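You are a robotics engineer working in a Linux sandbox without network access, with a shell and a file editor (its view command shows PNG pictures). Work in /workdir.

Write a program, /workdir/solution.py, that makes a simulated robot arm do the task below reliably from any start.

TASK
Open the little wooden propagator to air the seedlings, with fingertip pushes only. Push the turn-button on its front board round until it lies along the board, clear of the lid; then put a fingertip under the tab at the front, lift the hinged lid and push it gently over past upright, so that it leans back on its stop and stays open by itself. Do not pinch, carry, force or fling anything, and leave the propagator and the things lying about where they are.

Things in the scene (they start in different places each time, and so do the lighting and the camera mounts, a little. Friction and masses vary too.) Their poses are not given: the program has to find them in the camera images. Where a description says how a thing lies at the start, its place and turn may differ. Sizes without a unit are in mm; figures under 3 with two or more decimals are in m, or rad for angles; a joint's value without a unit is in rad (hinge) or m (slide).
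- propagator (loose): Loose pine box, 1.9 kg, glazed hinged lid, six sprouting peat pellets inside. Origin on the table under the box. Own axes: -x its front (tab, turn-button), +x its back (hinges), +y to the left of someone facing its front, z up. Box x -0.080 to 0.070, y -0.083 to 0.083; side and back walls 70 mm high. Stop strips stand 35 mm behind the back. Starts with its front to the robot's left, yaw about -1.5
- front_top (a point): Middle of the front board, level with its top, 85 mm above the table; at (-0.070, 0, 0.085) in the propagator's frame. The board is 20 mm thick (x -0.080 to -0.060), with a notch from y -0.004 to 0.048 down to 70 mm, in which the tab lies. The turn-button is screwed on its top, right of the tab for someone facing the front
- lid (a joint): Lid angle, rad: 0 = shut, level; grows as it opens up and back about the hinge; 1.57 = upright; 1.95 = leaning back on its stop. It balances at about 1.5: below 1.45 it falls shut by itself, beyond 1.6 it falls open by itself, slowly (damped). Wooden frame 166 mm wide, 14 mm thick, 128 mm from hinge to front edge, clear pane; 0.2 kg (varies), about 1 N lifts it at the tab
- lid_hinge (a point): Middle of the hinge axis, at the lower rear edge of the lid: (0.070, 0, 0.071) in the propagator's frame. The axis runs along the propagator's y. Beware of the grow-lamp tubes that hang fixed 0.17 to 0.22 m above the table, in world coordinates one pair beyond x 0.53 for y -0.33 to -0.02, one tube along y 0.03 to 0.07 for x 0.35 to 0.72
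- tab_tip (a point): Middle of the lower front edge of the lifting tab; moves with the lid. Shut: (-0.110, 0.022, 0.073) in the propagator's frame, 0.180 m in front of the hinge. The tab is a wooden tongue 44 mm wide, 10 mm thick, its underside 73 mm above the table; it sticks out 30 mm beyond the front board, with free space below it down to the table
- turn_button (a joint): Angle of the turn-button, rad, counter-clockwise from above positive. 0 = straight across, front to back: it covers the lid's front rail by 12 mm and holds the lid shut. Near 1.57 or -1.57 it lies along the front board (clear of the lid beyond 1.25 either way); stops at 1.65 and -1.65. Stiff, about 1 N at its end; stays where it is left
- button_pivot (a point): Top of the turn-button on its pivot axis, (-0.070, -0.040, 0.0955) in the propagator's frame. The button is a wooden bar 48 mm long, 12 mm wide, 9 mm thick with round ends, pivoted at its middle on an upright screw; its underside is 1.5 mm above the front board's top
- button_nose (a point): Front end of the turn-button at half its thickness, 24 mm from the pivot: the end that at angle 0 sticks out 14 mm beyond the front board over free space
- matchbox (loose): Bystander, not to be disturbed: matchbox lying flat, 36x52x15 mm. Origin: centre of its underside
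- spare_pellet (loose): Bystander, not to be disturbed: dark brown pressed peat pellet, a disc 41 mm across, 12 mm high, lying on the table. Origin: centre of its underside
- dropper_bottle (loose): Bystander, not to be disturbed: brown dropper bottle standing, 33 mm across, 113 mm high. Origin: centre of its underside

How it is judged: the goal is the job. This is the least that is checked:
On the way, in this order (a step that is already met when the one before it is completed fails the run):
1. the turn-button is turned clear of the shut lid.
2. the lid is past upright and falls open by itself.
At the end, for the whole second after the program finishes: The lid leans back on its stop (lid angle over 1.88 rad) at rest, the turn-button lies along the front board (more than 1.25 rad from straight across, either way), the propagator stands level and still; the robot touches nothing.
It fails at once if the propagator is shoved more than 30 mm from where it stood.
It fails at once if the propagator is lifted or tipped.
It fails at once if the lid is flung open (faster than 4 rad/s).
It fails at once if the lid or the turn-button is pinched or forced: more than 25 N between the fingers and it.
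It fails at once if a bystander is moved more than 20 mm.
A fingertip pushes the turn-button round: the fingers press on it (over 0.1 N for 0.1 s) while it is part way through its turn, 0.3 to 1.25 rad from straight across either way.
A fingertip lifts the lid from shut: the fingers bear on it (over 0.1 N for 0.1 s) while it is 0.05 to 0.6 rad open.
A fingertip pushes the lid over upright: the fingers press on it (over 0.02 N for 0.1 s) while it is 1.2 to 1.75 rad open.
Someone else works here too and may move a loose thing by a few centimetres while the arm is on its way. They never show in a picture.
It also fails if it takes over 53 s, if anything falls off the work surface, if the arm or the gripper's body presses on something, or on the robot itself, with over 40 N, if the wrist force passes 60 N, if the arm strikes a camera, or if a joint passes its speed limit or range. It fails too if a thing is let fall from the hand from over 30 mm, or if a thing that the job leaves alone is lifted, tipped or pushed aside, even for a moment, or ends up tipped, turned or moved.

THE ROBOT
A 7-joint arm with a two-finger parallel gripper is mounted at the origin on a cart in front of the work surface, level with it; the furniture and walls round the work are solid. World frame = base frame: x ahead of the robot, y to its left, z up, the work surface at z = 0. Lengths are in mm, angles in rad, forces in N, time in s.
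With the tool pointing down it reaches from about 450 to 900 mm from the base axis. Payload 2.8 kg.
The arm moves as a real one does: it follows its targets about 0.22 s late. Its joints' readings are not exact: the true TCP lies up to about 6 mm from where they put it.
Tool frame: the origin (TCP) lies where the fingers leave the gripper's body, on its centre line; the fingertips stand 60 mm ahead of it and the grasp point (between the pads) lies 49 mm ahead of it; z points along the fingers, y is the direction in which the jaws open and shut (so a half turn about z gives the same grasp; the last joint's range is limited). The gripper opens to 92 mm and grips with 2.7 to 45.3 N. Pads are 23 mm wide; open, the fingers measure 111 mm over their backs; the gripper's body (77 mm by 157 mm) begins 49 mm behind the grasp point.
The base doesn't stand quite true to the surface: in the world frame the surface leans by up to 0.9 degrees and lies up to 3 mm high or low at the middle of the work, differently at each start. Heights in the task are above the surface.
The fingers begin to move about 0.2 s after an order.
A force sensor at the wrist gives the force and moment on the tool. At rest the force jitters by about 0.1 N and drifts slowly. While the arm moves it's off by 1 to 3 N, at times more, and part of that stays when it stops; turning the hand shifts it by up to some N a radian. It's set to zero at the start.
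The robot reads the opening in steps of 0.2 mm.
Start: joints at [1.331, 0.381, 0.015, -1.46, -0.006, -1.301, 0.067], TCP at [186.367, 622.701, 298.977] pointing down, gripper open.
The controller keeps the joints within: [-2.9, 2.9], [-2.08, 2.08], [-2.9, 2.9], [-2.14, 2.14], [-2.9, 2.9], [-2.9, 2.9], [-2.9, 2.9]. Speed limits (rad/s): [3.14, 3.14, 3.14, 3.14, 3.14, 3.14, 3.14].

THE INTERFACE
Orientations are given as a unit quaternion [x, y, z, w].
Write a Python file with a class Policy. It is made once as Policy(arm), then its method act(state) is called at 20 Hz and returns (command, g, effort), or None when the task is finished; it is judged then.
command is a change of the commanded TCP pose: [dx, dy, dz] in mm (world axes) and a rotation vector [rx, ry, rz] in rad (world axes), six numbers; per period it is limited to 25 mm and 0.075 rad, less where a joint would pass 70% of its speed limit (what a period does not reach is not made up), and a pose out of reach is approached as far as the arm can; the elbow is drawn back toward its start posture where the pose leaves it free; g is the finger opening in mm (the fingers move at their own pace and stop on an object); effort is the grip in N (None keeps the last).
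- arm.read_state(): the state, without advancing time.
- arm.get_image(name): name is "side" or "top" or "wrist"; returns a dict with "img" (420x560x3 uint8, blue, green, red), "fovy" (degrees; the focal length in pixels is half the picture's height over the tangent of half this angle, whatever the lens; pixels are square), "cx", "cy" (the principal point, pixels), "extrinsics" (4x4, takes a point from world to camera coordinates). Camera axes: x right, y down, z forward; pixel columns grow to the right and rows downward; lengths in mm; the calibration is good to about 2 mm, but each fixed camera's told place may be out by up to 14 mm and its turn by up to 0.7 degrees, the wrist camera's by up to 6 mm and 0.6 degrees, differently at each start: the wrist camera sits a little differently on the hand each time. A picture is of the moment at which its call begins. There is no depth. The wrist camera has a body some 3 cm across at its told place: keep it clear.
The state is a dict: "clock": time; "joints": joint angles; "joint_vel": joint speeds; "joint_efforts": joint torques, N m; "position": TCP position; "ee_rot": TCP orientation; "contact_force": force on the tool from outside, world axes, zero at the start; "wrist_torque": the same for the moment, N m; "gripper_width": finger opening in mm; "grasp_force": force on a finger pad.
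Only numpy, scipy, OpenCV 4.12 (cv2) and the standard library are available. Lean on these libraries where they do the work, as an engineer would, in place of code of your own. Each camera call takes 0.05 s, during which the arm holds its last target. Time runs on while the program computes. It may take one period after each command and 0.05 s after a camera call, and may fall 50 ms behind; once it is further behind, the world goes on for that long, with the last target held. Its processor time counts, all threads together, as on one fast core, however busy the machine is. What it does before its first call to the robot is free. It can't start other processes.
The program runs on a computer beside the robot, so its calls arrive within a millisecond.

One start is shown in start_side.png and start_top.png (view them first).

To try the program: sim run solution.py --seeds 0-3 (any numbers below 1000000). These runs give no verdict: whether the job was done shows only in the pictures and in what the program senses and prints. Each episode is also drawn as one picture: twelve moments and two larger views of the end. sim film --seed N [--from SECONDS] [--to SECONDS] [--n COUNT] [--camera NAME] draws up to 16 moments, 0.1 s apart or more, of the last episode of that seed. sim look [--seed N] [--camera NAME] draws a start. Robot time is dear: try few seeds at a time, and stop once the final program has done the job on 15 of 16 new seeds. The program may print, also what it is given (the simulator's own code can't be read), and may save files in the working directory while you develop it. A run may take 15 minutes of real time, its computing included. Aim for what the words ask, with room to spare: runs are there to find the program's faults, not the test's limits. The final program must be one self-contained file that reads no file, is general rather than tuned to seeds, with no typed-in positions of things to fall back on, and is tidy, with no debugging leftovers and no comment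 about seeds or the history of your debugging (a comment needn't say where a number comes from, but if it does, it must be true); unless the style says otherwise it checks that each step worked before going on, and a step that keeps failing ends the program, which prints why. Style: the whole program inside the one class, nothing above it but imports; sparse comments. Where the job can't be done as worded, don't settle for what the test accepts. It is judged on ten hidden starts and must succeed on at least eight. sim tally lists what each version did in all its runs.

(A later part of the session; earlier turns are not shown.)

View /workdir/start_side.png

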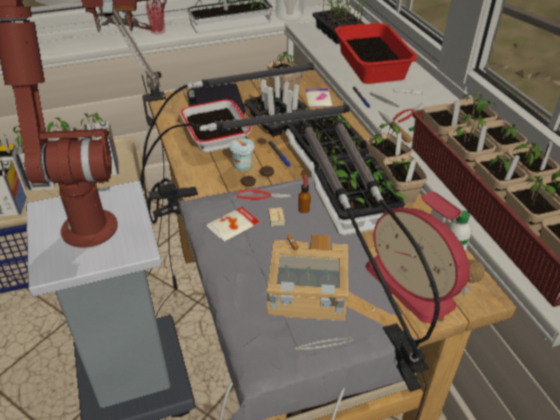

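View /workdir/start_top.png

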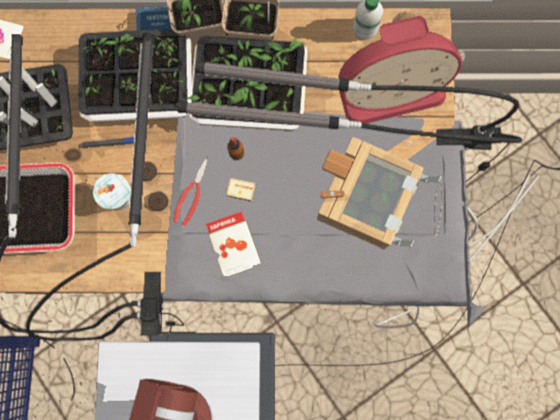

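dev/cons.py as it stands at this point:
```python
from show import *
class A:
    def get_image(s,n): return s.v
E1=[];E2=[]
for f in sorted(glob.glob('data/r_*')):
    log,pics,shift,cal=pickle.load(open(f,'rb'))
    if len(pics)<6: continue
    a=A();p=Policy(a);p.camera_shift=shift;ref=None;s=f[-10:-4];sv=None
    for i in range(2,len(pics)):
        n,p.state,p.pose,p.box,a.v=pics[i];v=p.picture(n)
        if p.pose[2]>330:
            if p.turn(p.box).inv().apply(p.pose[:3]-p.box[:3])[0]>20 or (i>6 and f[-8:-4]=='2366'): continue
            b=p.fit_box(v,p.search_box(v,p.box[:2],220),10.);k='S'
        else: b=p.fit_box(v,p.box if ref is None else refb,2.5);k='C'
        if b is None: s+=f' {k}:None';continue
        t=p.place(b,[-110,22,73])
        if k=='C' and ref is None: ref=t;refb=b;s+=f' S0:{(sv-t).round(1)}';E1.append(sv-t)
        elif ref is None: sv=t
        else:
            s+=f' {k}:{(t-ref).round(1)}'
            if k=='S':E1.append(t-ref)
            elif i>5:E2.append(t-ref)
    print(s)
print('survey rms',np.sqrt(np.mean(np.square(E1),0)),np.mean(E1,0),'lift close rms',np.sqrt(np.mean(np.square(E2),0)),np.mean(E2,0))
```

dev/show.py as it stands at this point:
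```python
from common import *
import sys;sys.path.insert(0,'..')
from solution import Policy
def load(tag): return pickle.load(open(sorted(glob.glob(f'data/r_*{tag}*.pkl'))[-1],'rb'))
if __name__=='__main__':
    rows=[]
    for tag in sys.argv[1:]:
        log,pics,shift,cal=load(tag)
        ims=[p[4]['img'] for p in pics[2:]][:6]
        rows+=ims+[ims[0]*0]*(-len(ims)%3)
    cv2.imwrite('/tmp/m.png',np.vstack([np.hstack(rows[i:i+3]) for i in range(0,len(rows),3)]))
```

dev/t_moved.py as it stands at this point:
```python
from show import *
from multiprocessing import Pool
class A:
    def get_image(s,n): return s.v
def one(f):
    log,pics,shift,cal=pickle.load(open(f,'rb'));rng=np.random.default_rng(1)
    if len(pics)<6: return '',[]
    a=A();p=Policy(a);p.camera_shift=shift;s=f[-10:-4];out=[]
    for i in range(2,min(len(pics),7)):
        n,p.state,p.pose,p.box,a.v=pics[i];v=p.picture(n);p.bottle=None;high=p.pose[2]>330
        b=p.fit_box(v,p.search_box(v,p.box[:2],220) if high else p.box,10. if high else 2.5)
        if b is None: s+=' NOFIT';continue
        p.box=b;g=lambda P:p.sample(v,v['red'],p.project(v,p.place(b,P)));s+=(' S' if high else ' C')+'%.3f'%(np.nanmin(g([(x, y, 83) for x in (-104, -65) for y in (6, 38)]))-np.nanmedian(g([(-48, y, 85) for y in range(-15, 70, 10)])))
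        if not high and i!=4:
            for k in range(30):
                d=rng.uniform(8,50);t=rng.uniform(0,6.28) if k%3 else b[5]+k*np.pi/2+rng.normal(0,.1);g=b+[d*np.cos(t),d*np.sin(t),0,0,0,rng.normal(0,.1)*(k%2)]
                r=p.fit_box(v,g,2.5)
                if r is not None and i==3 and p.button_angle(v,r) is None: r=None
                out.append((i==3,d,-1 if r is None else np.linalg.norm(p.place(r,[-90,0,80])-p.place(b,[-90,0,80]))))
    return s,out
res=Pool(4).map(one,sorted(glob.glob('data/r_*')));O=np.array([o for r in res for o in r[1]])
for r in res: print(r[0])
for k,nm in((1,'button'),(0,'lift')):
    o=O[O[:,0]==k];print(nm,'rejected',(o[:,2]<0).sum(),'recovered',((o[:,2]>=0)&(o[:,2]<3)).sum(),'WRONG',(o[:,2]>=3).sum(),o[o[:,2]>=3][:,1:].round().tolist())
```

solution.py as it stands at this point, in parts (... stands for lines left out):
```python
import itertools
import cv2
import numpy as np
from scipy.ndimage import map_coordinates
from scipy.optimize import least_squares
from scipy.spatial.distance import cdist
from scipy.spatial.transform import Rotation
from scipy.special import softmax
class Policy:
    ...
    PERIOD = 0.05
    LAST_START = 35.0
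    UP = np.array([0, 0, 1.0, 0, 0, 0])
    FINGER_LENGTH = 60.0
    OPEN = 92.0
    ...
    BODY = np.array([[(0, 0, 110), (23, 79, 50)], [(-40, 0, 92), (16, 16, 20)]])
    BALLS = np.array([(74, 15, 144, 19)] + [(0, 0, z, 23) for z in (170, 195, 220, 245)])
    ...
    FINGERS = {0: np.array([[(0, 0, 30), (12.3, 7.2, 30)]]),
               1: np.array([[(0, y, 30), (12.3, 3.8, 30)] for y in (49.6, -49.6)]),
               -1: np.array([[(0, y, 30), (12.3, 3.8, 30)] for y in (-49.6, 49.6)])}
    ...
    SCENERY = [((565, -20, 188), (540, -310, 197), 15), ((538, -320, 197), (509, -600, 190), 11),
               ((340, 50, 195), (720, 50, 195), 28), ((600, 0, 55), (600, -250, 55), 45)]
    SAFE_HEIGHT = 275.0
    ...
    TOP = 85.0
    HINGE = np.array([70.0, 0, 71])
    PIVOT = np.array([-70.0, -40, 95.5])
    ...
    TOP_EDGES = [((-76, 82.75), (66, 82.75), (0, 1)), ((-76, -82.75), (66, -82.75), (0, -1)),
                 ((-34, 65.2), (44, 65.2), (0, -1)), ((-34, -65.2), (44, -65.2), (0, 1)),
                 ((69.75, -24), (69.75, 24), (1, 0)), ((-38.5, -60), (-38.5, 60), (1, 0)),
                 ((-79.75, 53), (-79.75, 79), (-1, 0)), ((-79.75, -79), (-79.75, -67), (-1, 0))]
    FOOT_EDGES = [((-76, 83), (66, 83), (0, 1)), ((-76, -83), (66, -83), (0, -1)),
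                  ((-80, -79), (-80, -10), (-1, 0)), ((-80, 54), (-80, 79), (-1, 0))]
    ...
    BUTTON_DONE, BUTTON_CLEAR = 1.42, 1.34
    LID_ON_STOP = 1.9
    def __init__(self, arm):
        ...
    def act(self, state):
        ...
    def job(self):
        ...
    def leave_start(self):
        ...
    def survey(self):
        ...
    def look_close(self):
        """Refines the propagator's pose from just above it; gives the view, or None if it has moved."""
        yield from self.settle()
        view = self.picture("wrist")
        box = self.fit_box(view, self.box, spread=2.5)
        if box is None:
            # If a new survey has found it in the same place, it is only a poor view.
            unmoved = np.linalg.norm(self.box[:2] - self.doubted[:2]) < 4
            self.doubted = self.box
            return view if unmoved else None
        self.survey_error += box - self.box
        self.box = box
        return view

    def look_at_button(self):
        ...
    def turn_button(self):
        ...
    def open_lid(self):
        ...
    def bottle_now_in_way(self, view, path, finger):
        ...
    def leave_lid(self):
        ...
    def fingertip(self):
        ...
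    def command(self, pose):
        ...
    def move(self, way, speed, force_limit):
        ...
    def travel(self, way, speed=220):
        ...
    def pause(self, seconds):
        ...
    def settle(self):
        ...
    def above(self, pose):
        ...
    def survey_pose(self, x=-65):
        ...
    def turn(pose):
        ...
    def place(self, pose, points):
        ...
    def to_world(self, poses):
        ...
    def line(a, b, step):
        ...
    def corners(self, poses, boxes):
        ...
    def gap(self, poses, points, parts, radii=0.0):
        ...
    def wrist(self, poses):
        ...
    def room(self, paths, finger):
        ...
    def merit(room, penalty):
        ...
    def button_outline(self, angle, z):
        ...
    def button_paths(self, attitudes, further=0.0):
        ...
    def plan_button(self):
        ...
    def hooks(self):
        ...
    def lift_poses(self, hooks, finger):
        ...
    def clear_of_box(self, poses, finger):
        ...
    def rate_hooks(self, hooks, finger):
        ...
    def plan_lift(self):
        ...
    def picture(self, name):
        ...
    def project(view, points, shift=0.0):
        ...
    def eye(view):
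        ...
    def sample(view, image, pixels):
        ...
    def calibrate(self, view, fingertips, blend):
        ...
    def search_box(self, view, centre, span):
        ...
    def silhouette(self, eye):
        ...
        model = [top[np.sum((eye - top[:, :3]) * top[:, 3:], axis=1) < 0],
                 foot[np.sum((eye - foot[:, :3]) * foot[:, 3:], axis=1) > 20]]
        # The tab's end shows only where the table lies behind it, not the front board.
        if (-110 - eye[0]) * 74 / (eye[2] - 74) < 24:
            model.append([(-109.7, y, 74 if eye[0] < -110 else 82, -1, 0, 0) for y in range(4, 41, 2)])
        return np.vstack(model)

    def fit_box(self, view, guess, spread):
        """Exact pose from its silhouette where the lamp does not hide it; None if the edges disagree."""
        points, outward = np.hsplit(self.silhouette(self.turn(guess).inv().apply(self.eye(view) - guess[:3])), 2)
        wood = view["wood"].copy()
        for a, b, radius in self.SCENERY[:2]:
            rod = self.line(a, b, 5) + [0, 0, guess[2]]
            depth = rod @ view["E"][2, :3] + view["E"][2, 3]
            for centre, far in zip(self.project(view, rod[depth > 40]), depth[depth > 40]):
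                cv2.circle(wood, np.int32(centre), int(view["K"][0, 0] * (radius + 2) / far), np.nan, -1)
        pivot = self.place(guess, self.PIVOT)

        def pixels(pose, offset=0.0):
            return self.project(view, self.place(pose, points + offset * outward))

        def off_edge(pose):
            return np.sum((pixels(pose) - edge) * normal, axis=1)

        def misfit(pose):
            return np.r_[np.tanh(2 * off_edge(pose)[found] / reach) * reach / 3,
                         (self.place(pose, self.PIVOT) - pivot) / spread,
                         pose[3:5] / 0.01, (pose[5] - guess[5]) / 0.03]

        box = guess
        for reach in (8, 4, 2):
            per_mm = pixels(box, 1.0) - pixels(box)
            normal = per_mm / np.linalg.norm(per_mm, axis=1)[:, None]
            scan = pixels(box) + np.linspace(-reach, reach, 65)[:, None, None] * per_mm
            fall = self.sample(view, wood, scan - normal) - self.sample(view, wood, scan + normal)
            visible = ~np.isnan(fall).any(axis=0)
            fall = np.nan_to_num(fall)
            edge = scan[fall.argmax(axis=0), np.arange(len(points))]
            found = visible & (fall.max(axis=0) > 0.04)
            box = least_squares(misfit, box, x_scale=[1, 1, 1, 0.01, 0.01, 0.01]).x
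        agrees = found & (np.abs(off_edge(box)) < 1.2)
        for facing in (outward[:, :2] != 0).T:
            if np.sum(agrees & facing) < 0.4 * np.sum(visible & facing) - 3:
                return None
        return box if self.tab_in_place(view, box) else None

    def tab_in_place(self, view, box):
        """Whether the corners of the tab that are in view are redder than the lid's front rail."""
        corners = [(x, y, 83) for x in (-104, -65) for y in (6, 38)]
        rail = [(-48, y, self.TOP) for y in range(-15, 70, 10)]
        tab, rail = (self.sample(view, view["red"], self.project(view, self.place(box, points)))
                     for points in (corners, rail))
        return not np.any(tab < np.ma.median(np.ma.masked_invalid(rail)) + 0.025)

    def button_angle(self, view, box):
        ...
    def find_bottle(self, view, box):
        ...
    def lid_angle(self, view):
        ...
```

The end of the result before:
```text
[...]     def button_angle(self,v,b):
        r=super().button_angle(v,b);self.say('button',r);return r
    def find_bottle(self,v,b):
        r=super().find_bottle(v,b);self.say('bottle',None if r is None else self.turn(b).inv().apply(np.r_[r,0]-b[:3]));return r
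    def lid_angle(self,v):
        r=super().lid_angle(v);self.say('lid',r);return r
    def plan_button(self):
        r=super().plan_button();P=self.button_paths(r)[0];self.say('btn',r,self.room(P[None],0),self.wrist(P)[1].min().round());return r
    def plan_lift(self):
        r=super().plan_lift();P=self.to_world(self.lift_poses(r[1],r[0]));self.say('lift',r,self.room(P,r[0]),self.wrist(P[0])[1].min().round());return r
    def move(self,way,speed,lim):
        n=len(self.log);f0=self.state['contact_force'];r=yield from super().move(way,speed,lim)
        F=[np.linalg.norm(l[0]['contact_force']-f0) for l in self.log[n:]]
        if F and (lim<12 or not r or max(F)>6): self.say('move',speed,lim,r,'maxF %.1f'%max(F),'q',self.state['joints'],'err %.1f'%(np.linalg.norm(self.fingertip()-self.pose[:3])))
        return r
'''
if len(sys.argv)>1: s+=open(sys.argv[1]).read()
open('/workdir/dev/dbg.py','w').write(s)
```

```bash
cd /workdir; python3 - <<'E'
s=open('solution.py').read()
old=s[s.index('        wood = view["wood"].copy()\n'):s.index('        pivot = self.place(guess, self.PIVOT)')]
s=s.replace(old,'        view = self.mask_lamp(view, guess[2])\n')
s=s.replace('''fall = self.sample(view, wood, scan - normal) - self.sample(view, wood, scan + normal)''','''inside, outside = self.sample(view, view["wood"], np.array([scan - normal, scan + normal]))
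            fall = inside - outside''')
s=s.replace('''    def fit_box(self, view, guess, spread):
''','''    def mask_lamp(self, view, table_height):
        clear = view["clear"].copy()
        for a, b, radius in self.SCENERY[:2]:
            rod = self.line(a, b, 5) + [0, 0, table_height]
            depth = rod @ view["E"][2, :3] + view["E"][2, 3]
            for centre, far in zip(self.project(view, rod[depth > 40]), depth[depth > 40]):
                cv2.circle(clear, np.int32(centre), int(view["K"][0, 0] * (radius + 2) / far), 0, -1)
        return dict(view, clear=clear)

    def fit_box(self, view, guess, spread):
''')
open('solution.py','w').write(s)
E
cd dev; OMP_NUM_THREADS=1 python3 t_moved.py; OMP_NUM_THREADS=1 python3 cons.py
```

```text
301319 S0.159 C0.158 C0.162 S0.163
002343 S0.069 C0.074 C0.075 S0.072 C0.073

002366 S0.062 C0.100 C0.113 S0.066 C0.108
343566 S0.067 C0.067 C0.074 S0.067 C0.074
471802 S-0.070 C0.088 C0.089 NOFIT
160740 S0.079 C0.120 C0.121 S0.075 C0.136
160844 S0.067 C0.065 C0.072 S0.067 C0.071
161967 S0.187 C0.185 C0.189 S0.175 C0.182
162235 S0.155 C0.189 C0.191 S0.088 C0.165
519837 S0.079 C0.120 C0.121 S0.075 C0.129
521967 S0.105 C0.102 C0.106 S0.107 NOFIT
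522316 S0.122 C0.106 C0.099 S0.121 C0.108
523698 S0.077 C0.149 C0.148 S0.094 C0.179
680083 S0.092 C0.071 C0.073 S0.093 C0.085
703327 S0.118 C0.096 C0.094 S0.121 C0.110
button rejected 427 recovered 23 WRONG 0 []
lift rejected 357 recovered 3 WRONG 0 []
301319 S0:[1.  0.  1.5] C:[ 0.   0.  -0.1] S:[ 1.4 -0.8  1.4]
002343 S0:[ 0.3 -1.2 -0.5] C:[-0.2 -0.2  0.5] S:[ 0.4 -1.5  1.4] C:[ 0.2 -0.1  0.8]
002366 S0:[-1.   1.2  0.7] C:[ 0.1 -0.   0.2] S:[-0.9  0.6  1. ] C:[ 1.   0.1 -1.9]
343566 S0:[-0.2 -2.4  0. ] C:[ 0.1  0.3 -0.1] S:[ 0.1 -3.   1.2] C:[ 1.5 -1.4  0.7] S:[ 0.  -3.1  0.3] C:[ 1.5 -1.4  0.7] S:[ 0.3 -2.9  1.5] C:[ 1.1 -0.6 -0.2] S:[-0.7 -2.5 -0.3] C:[ 1.6 -1.1  0.6]
471802 S0:[ 0.3 -1.7 -4.3] C:[-0.  -0.   0.4] S:None
160740 S0:[-0.8  0.   2.2] C:[ 0.  -0.5 -0. ] S:[-0.6 -0.9  2.8] C:[ 0.3 -0.7  0.1]
160844 S0:[-0.2 -2.4  0.2] C:[0.2 0.4 0. ] S:[-0.2 -2.9  1.3] C:[ 1.6 -1.2  0.9]
161967 S0:[-0.6  0.6 -2. ] C:[-0.  -0.1  0.2] S:[-0.2 -0.1 -0.7] C:[-1.4 -0.8 -0.3]
162235 S0:[-1.  -0.2 -0.3] C:[-0.1 -0.1  0.3] S:[-0.9 -1.   0.4] C:[-3.1 -0.2 -1.5]
519837 S0:[-0.8  0.   2.2] C:[ 0.  -0.5 -0. ] S:[-0.6 -0.9  2.8] C:[0.2 0.2 0.2]
521967 S0:[ 0.9 -1.   1.7] C:[ 0.3  0.4 -0.2] S:[ 0.9 -1.1  3.5] C:[ 1.7 -1.5 -2.2] S:[ 0.7 -1.5  1.4] C:[ 0.7  0.2 -0.6]
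522316 S0:[ 0.5  0.9 -0.4] C:[-0.1 -0.2  0.4] S:[ 0.7  0.1 -0.6] C:[ 1.5  0.4 -1.8]
523698 S0:[ 0.3 -0.4  2.7] C:[ 0.   0.2 -0.2] S:[ 1.1 -1.1  3.2] C:[0.1 0.6 0. ]
680083 S0:[-0.4 -1.1 -2.8] C:[-0.6 -0.4 -1. ] S:[-1.3 -1.5 -3.6] C:[-2.2 -1.  -3.4]
703327 S0:[-0.7 -1.   1. ] C:[ 0.2 -0.3  0.2] S:[-0.5 -1.5  1.5] C:[ 0.9 -0.2 -0.5]
survey rms [0.71 1.53 1.92] [-0.07 -1.03  0.61] lift close rms [1.43 0.83 1.3 ] [ 0.43 -0.51 -0.48]
```

```bash
cd /workdir/dev; cat > t_q.py <<'E'
from show import *
class A:
    def get_image(s,n): return s.v
f=glob.glob('data/r_*471802*')[0]
log,pics,shift,cal=pickle.load(open(f,'rb'));a=A();p=Policy(a);p.camera_shift=shift
ims=[]
for i in (2,5):
    n,p.state,p.pose,p.box,a.v=pics[i];v=p.picture(n)
    t=p.tab_in_place;p.tab_in_place=lambda *a:True
    b=p.fit_box(v,p.search_box(v,p.box[:2],220),10.);p.tab_in_place=t
    m=p.mask_lamp(v,b[2]);im=v['img'].copy();im[m['clear']==0]//=2
    px=p.project(v,p.place(b,[(x, y, 83) for x in (-104, -65) for y in (6, 38)]));print(p.sample(m,m['red'],px))
    for q in px: cv2.circle(im,np.int32(q),2,(255,0,0),-1)
    ims.append(im)
cv2.imwrite('/workdir/pics/q.png',cv2.resize(np.hstack(ims),None,fx=1.5,fy=1.5))
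E
python3 t_q.py
```

View /workdir/pics/q.png

```text
[0.19  nan 0.19 0.2 ]
[0.14  nan 0.19 0.2 ]
```

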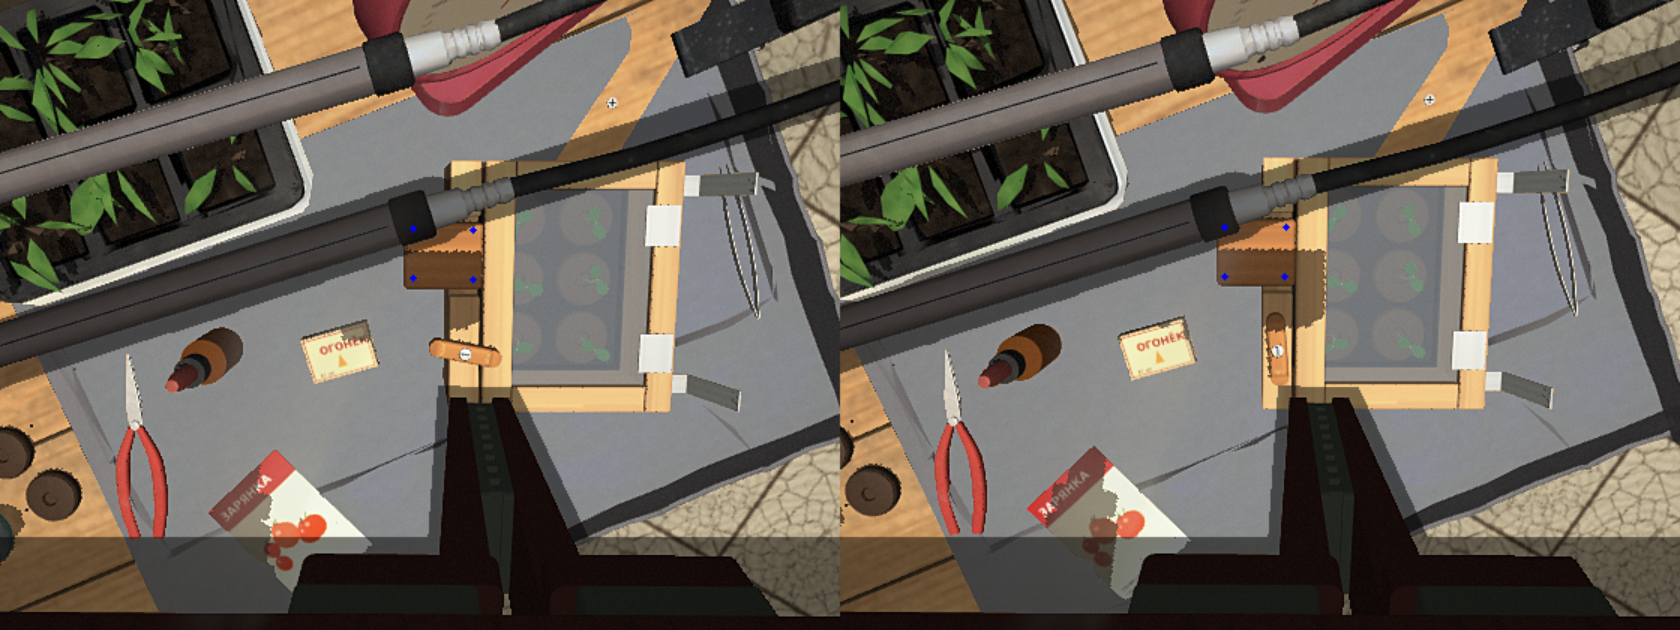

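```bash
cd /workdir; python3 - <<'E'
s=open('solution.py').read()
s=s.replace('''        return box if self.tab_in_place(view, box) else None
''','''        return box
''')
s=s.replace('''        if box is None:
            # If a new survey''','''        if box is None or not self.tab_in_place(view, box):
            # If a new survey''')
s=s.replace('''        corners = [(x, y, 83) for x in (-104, -65) for y in (6, 38)]
''','''        view = self.mask_lamp(view, box[2])
        corners = [(x, y, 83) for x in (-104, -65) for y in (6, 38)]
''')
open('solution.py','w').write(s)
t=open('dev/t_moved.py').read()
t=t.replace("r=p.fit_box(v,g,2.5)\n","r=p.fit_box(v,g,2.5)\n                if r is not None and not p.tab_in_place(v,r): r=None\n")
open('dev/t_moved.py','w').write(t)
E
cd dev; OMP_NUM_THREADS=1 python3 t_moved.py; awk 'length>115{print FILENAME": "FNR": "length}' ../solution.py; python3 -m pyflakes ../solution.py 2>&1 | head; sim tally | tail -30
```

```text
301319 S0.159 C0.158 C0.162 S0.163
002343 S0.069 C0.074 C0.075 S0.072 C0.073

002366 S0.062 C0.100 C0.113 S0.066 C0.108
343566 S0.067 C0.067 C0.074 S0.067 C0.074
471802 S-0.070 C0.088 C0.089 S-0.040
160740 S0.079 C0.120 C0.121 S0.075 C0.136
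160844 S0.067 C0.065 C0.072 S0.067 C0.071
161967 S0.187 C0.185 C0.189 S0.175 C0.182
162235 S0.155 C0.189 C0.191 S0.088 C0.165
519837 S0.079 C0.120 C0.121 S0.075 C0.129
521967 S0.105 C0.102 C0.106 S0.107 NOFIT
522316 S0.122 C0.106 C0.099 S0.121 C0.108
523698 S0.077 C0.149 C0.148 S0.094 C0.179
680083 S0.092 C0.071 C0.073 S0.093 C0.085
703327 S0.118 C0.096 C0.094 S0.121 C0.110
button rejected 427 recovered 23 WRONG 0 []
lift rejected 357 recovered 3 WRONG 0 []
version 1, dev/probe0.py: 1 runs, on seeds 1; peak wrist force 0 N, highest fall 0 mm, largest shift of a thing to be left alone 0 mm
version 2, dev/probe1.py: 1 runs, on seeds 11; peak wrist force 42 N, highest fall 0 mm, largest shift of a thing to be left alone 0 mm
version 3, dev/probe1.py: 1 runs, on seeds 11; peak wrist force 44 N, highest fall 0 mm, largest shift of a thing to be left alone 0 mm
version 4, dev/probe1.py: 1 runs, on seeds 11; peak wrist force 1 N, highest fall 0 mm, largest shift of a thing to be left alone 0 mm
version 5, dev/dbg.py: 1 runs, on seeds 5; peak wrist force 2 N, highest fall 0 mm, largest shift of a thing to be left alone 0 mm
version 6, dev/dbg.py: 3 runs, on seeds 2-4; peak wrist force 3 N, highest fall 0 mm, largest shift of a thing to be left alone 0 mm
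version 7, dev/dbg.py: 2 runs, on seeds 11,19; peak wrist force 2 N, highest fall 0 mm, largest shift of a thing to be left alone 0 mm
version 8, dev/dbg.py: 4 runs, on seeds 4,11,24,98; peak wrist force 5 N, highest fall 0 mm, largest shift of a thing to be left alone 0 mm
version 9, dev/dbg.py: 6 runs, on seeds 4,200-204; peak wrist force 5 N, highest fall 0 mm, largest shift of a thing to be left alone 0 mm
The program as it stands hasn't run.
```

```bash
cd /workdir; sim run solution.py --seeds 300-303
```

```text
seed 300: ran (35.43 s, 0.47 s of it while the program computed)
  peaks (forces smoothed over 0.04 s; joint_speed as a share of its limit): {'wrist_N': 2.39, 'joint_speed': 0.47}
  printed:
    Done: the lid leans on its stop.
seed 301: ran (35.34 s, 0.49 s of it while the program computed)
  peaks (forces smoothed over 0.04 s; joint_speed as a share of its limit): {'wrist_N': 1.76, 'joint_speed': 0.5}
  printed:
    Done: the lid leans on its stop.
seed 302: ran (36.03 s, 0.62 s of it while the program computed)
  peaks (forces smoothed over 0.04 s; joint_speed as a share of its limit): {'wrist_N': 2.83, 'joint_speed': 0.51}
  printed:
    Done: the lid leans on its stop.
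seed 303: ran (35.43 s, 0.47 s of it while the program computed)
  peaks (forces smoothed over 0.04 s; joint_speed as a share of its limit): {'wrist_N': 2.34, 'joint_speed': 0.5}
  printed:
    Done: the lid leans on its stop.
seed 300 drawn, picture: /workdir/pics/film_24_300.png
seed 301 drawn, picture: /workdir/pics/film_24_301.png
seed 302 drawn, picture: /workdir/pics/film_24_302.png
seed 303 drawn, picture: /workdir/pics/film_24_303.png
4 run
```

View /workdir/pics/film_24_300.png

View /workdir/pics/film_24_302.png

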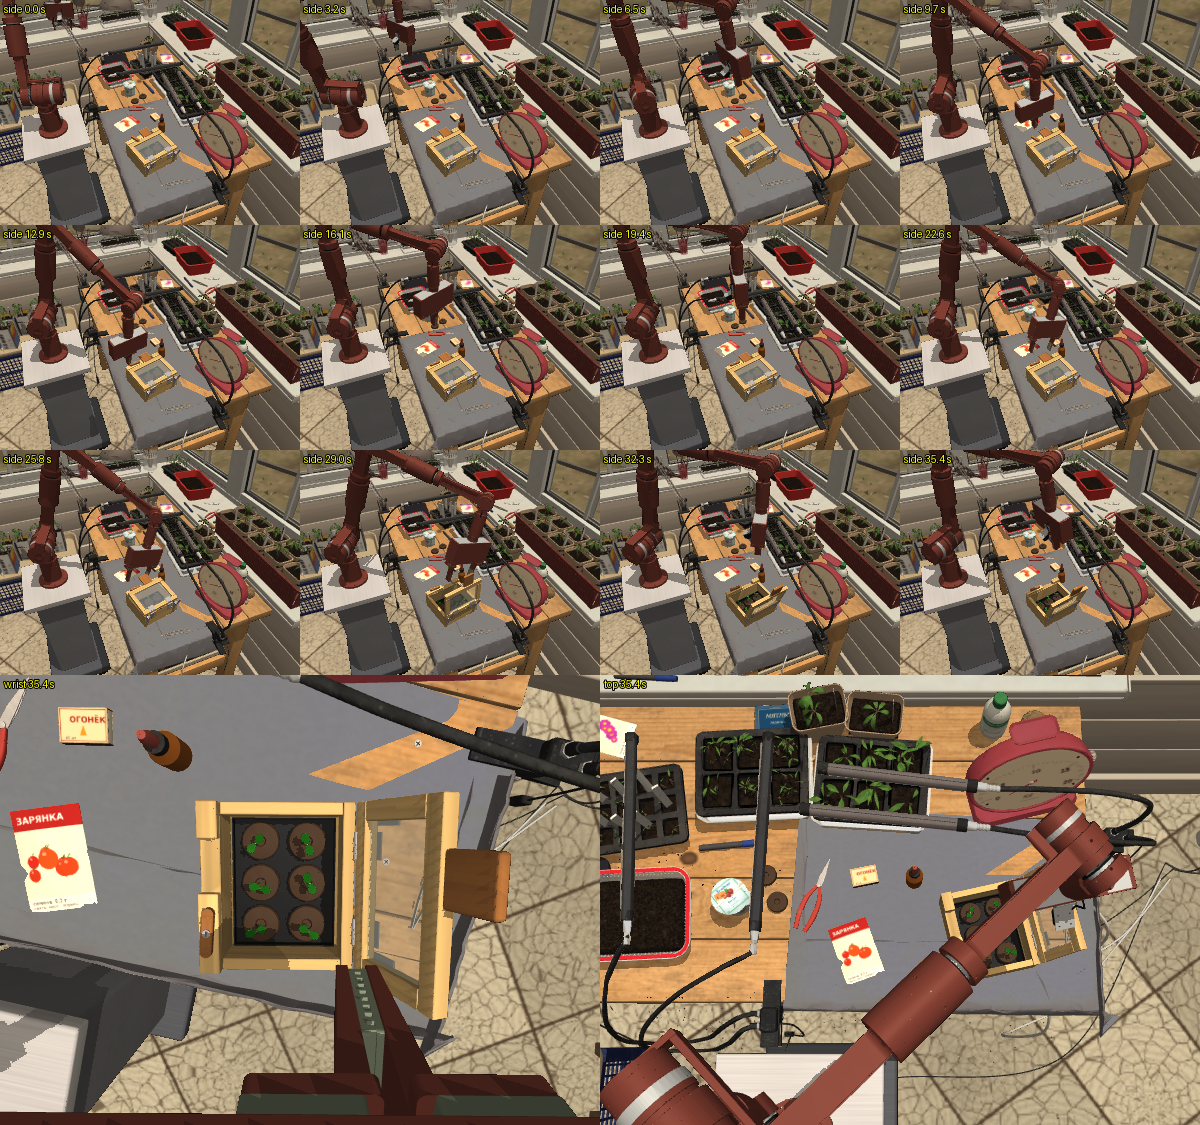

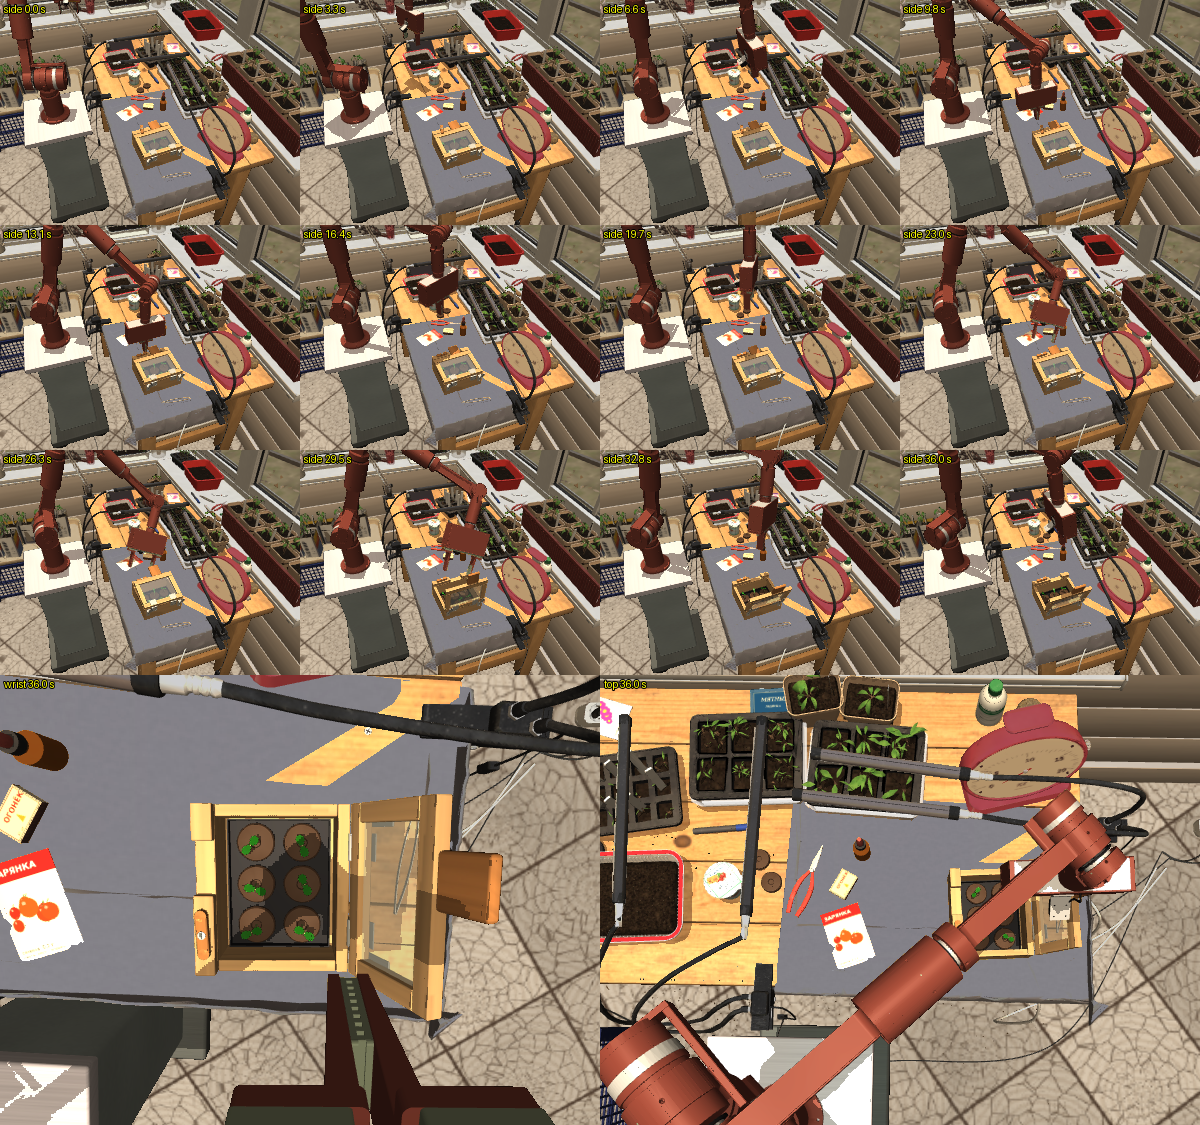

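```bash
cd /workdir; sim run solution.py --seeds 304-309 | grep -v drawn
```

```text
seed 304: ran (35.46 s, 0.36 s of it while the program computed)
  peaks (forces smoothed over 0.04 s; joint_speed as a share of its limit): {'wrist_N': 2.39, 'joint_speed': 0.51}
  printed:
    Done: the lid leans on its stop.
seed 305: stopped at 5.55 s: the program stopped with an error, or used up its computing time (5.55 s)
  peaks (forces smoothed over 0.04 s; joint_speed as a share of its limit): {'wrist_N': 1.45, 'joint_speed': 0.25}
  printed:
    Traceback (most recent call last):
      File "/workdir/solution.py", line 65, in act
        return next(self.steps), self.opening, 10.0
               ~~~~^^^^^^^^^^^^
      File "/workdir/solution.py", line 76, in job
        yield from self.leave_start()
      File "/workdir/solution.py", line 108, in leave_start
        self.calibrate(mount, fingertips, np.mean(frames, axis=0))
        ~~~~~~~~~~~~~~^^^^^^^^^^^^^^^^^^^^^^^^^^^^^^^^^^^^^^^^^^^^
      File "/workdir/solution.py", line 554, in calibrate
        seen.append((u - 65 + np.polyfit(np.arange(len(rows)) + 2.5, edge, 1)[1], v - 35 + top - 0.5))
                              ~~~~~~~~~~^^^^^^^^^^^^^^^^^^^^^^^^^^^^^^^^^^^^^
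    TypeError: expected non-empty vector for x
seed 306: ran (35.03 s, 0.43 s of it while the program computed)
  peaks (forces smoothed over 0.04 s; joint_speed as a share of its limit): {'wrist_N': 3.42, 'joint_speed': 0.42}
  printed:
    Done: the lid leans on its stop.
seed 307: ran (35.24 s, 0.34 s of it while the program computed)
  peaks (forces smoothed over 0.04 s; joint_speed as a share of its limit): {'wrist_N': 2.89, 'joint_speed': 0.52}
  printed:
    Done: the lid leans on its stop.
seed 308: ran (35.18 s, 0.43 s of it while the program computed)
  peaks (forces smoothed over 0.04 s; joint_speed as a share of its limit): {'wrist_N': 3.54, 'joint_speed': 0.49}
  printed:
    Done: the lid leans on its stop.
seed 309: ran (47.54 s, 0.84 s of it while the program computed)
  peaks (forces smoothed over 0.04 s; joint_speed as a share of its limit): {'wrist_N': 8.28, 'joint_speed': 0.54}
  printed:
    Done: the lid leans on its stop.
6 run
```

```bash
cd /workdir; cat > dev/ov_cal.py <<'E'
    def calibrate(self,v,f,b):
        self.cal=(f,b.astype(np.float32));raise RuntimeError('recorded')
E
python3 dev/mk.py dev/ov_cal.py; sim run dev/dbg.py --seeds 305 | grep -v drawn; ls -t dev/data | head -2; sim film --seed 309 --from 9 --to 46 --n 16
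```

```bash
cd /workdir; ls -t pics | head; cat dev/show.py; ls dev
```

```text
seed 305: ran (6.85 s)
  peaks (forces smoothed over 0.04 s; joint_speed as a share of its limit): {'wrist_N': 1.45, 'joint_speed': 0.25}
  printed:
    Stopped at 5.5 s: recorded
    tag 1799222890583
1 run
r_1799222890583.pkl
r_1799221703327.pkl
picture: /workdir/pics/part_3_309.png
```

```text
part_3_309.png
film_31_305.png
film_30_309.png
film_30_308.png
film_30_307.png
film_30_306.png
film_30_305.png
film_30_304.png
film_24_303.png
film_24_302.png
from common import *
import sys;sys.path.insert(0,'..')
from solution import Policy
def load(tag): return pickle.load(open(sorted(glob.glob(f'data/r_*{tag}*.pkl'))[-1],'rb'))
if __name__=='__main__':
    rows=[]
    for tag in sys.argv[1:]:
        log,pics,shift,cal=load(tag)
        ims=[p[4]['img'] for p in pics[2:]][:6]
        rows+=ims+[ims[0]*0]*(-len(ims)%3)
    cv2.imwrite('/tmp/m.png',np.vstack([np.hstack(rows[i:i+3]) for i in range(0,len(rows),3)]))
common.py
cons.py
data
dbg.py
g.py
j1.txt
kin.py
looks
mk.py
ov_cal.py
probe0.py
probe1.py
replay.py
show.py
t.py
t_dist.py
t_moved.py
t_plan.py
t_q.py
t_real.py
t_top.py
```

```bash
cd /workdir/dev; cat > t_cal.py <<'E'
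from show import *
class A:
    def get_image(s,n): return s.v
ims=[]
for tag in ('890583','703327'):
    log,pics,shift,cal=load(tag);a=A();p=Policy(a)
    n,p.state,p.pose,p.box,a.v=pics[1];v=p.picture(n);f,blend=cal
    _,green,red=cv2.split(blend)
    mask = np.uint8((green < 0.5 * np.median(green[:250])) & (red > 1.2 * green))
    print(p.project(v,f),np.median(green[:250]),shift)
    im=np.uint8(np.clip(blend*1.5,0,255))
    for q in p.project(v,f): cv2.circle(im,np.int32(q),2,(255,0,0),-1)
    ims.append(np.hstack([im,cv2.cvtColor(mask*255,cv2.COLOR_GRAY2BGR),v['img']]))
cv2.imwrite('/workdir/pics/q.png',np.vstack(ims))
E
python3 t_cal.py
```

View /workdir/pics/q.png

View /workdir/pics/part_3_309.png

```text
[[176.41 255.42]
 [472.84 255.78]] 137.11111 [0. 0. 0.]
[[176.47 255.38]
 [472.93 255.75]] 129.11111 [-0.77  1.93  1.47]
```

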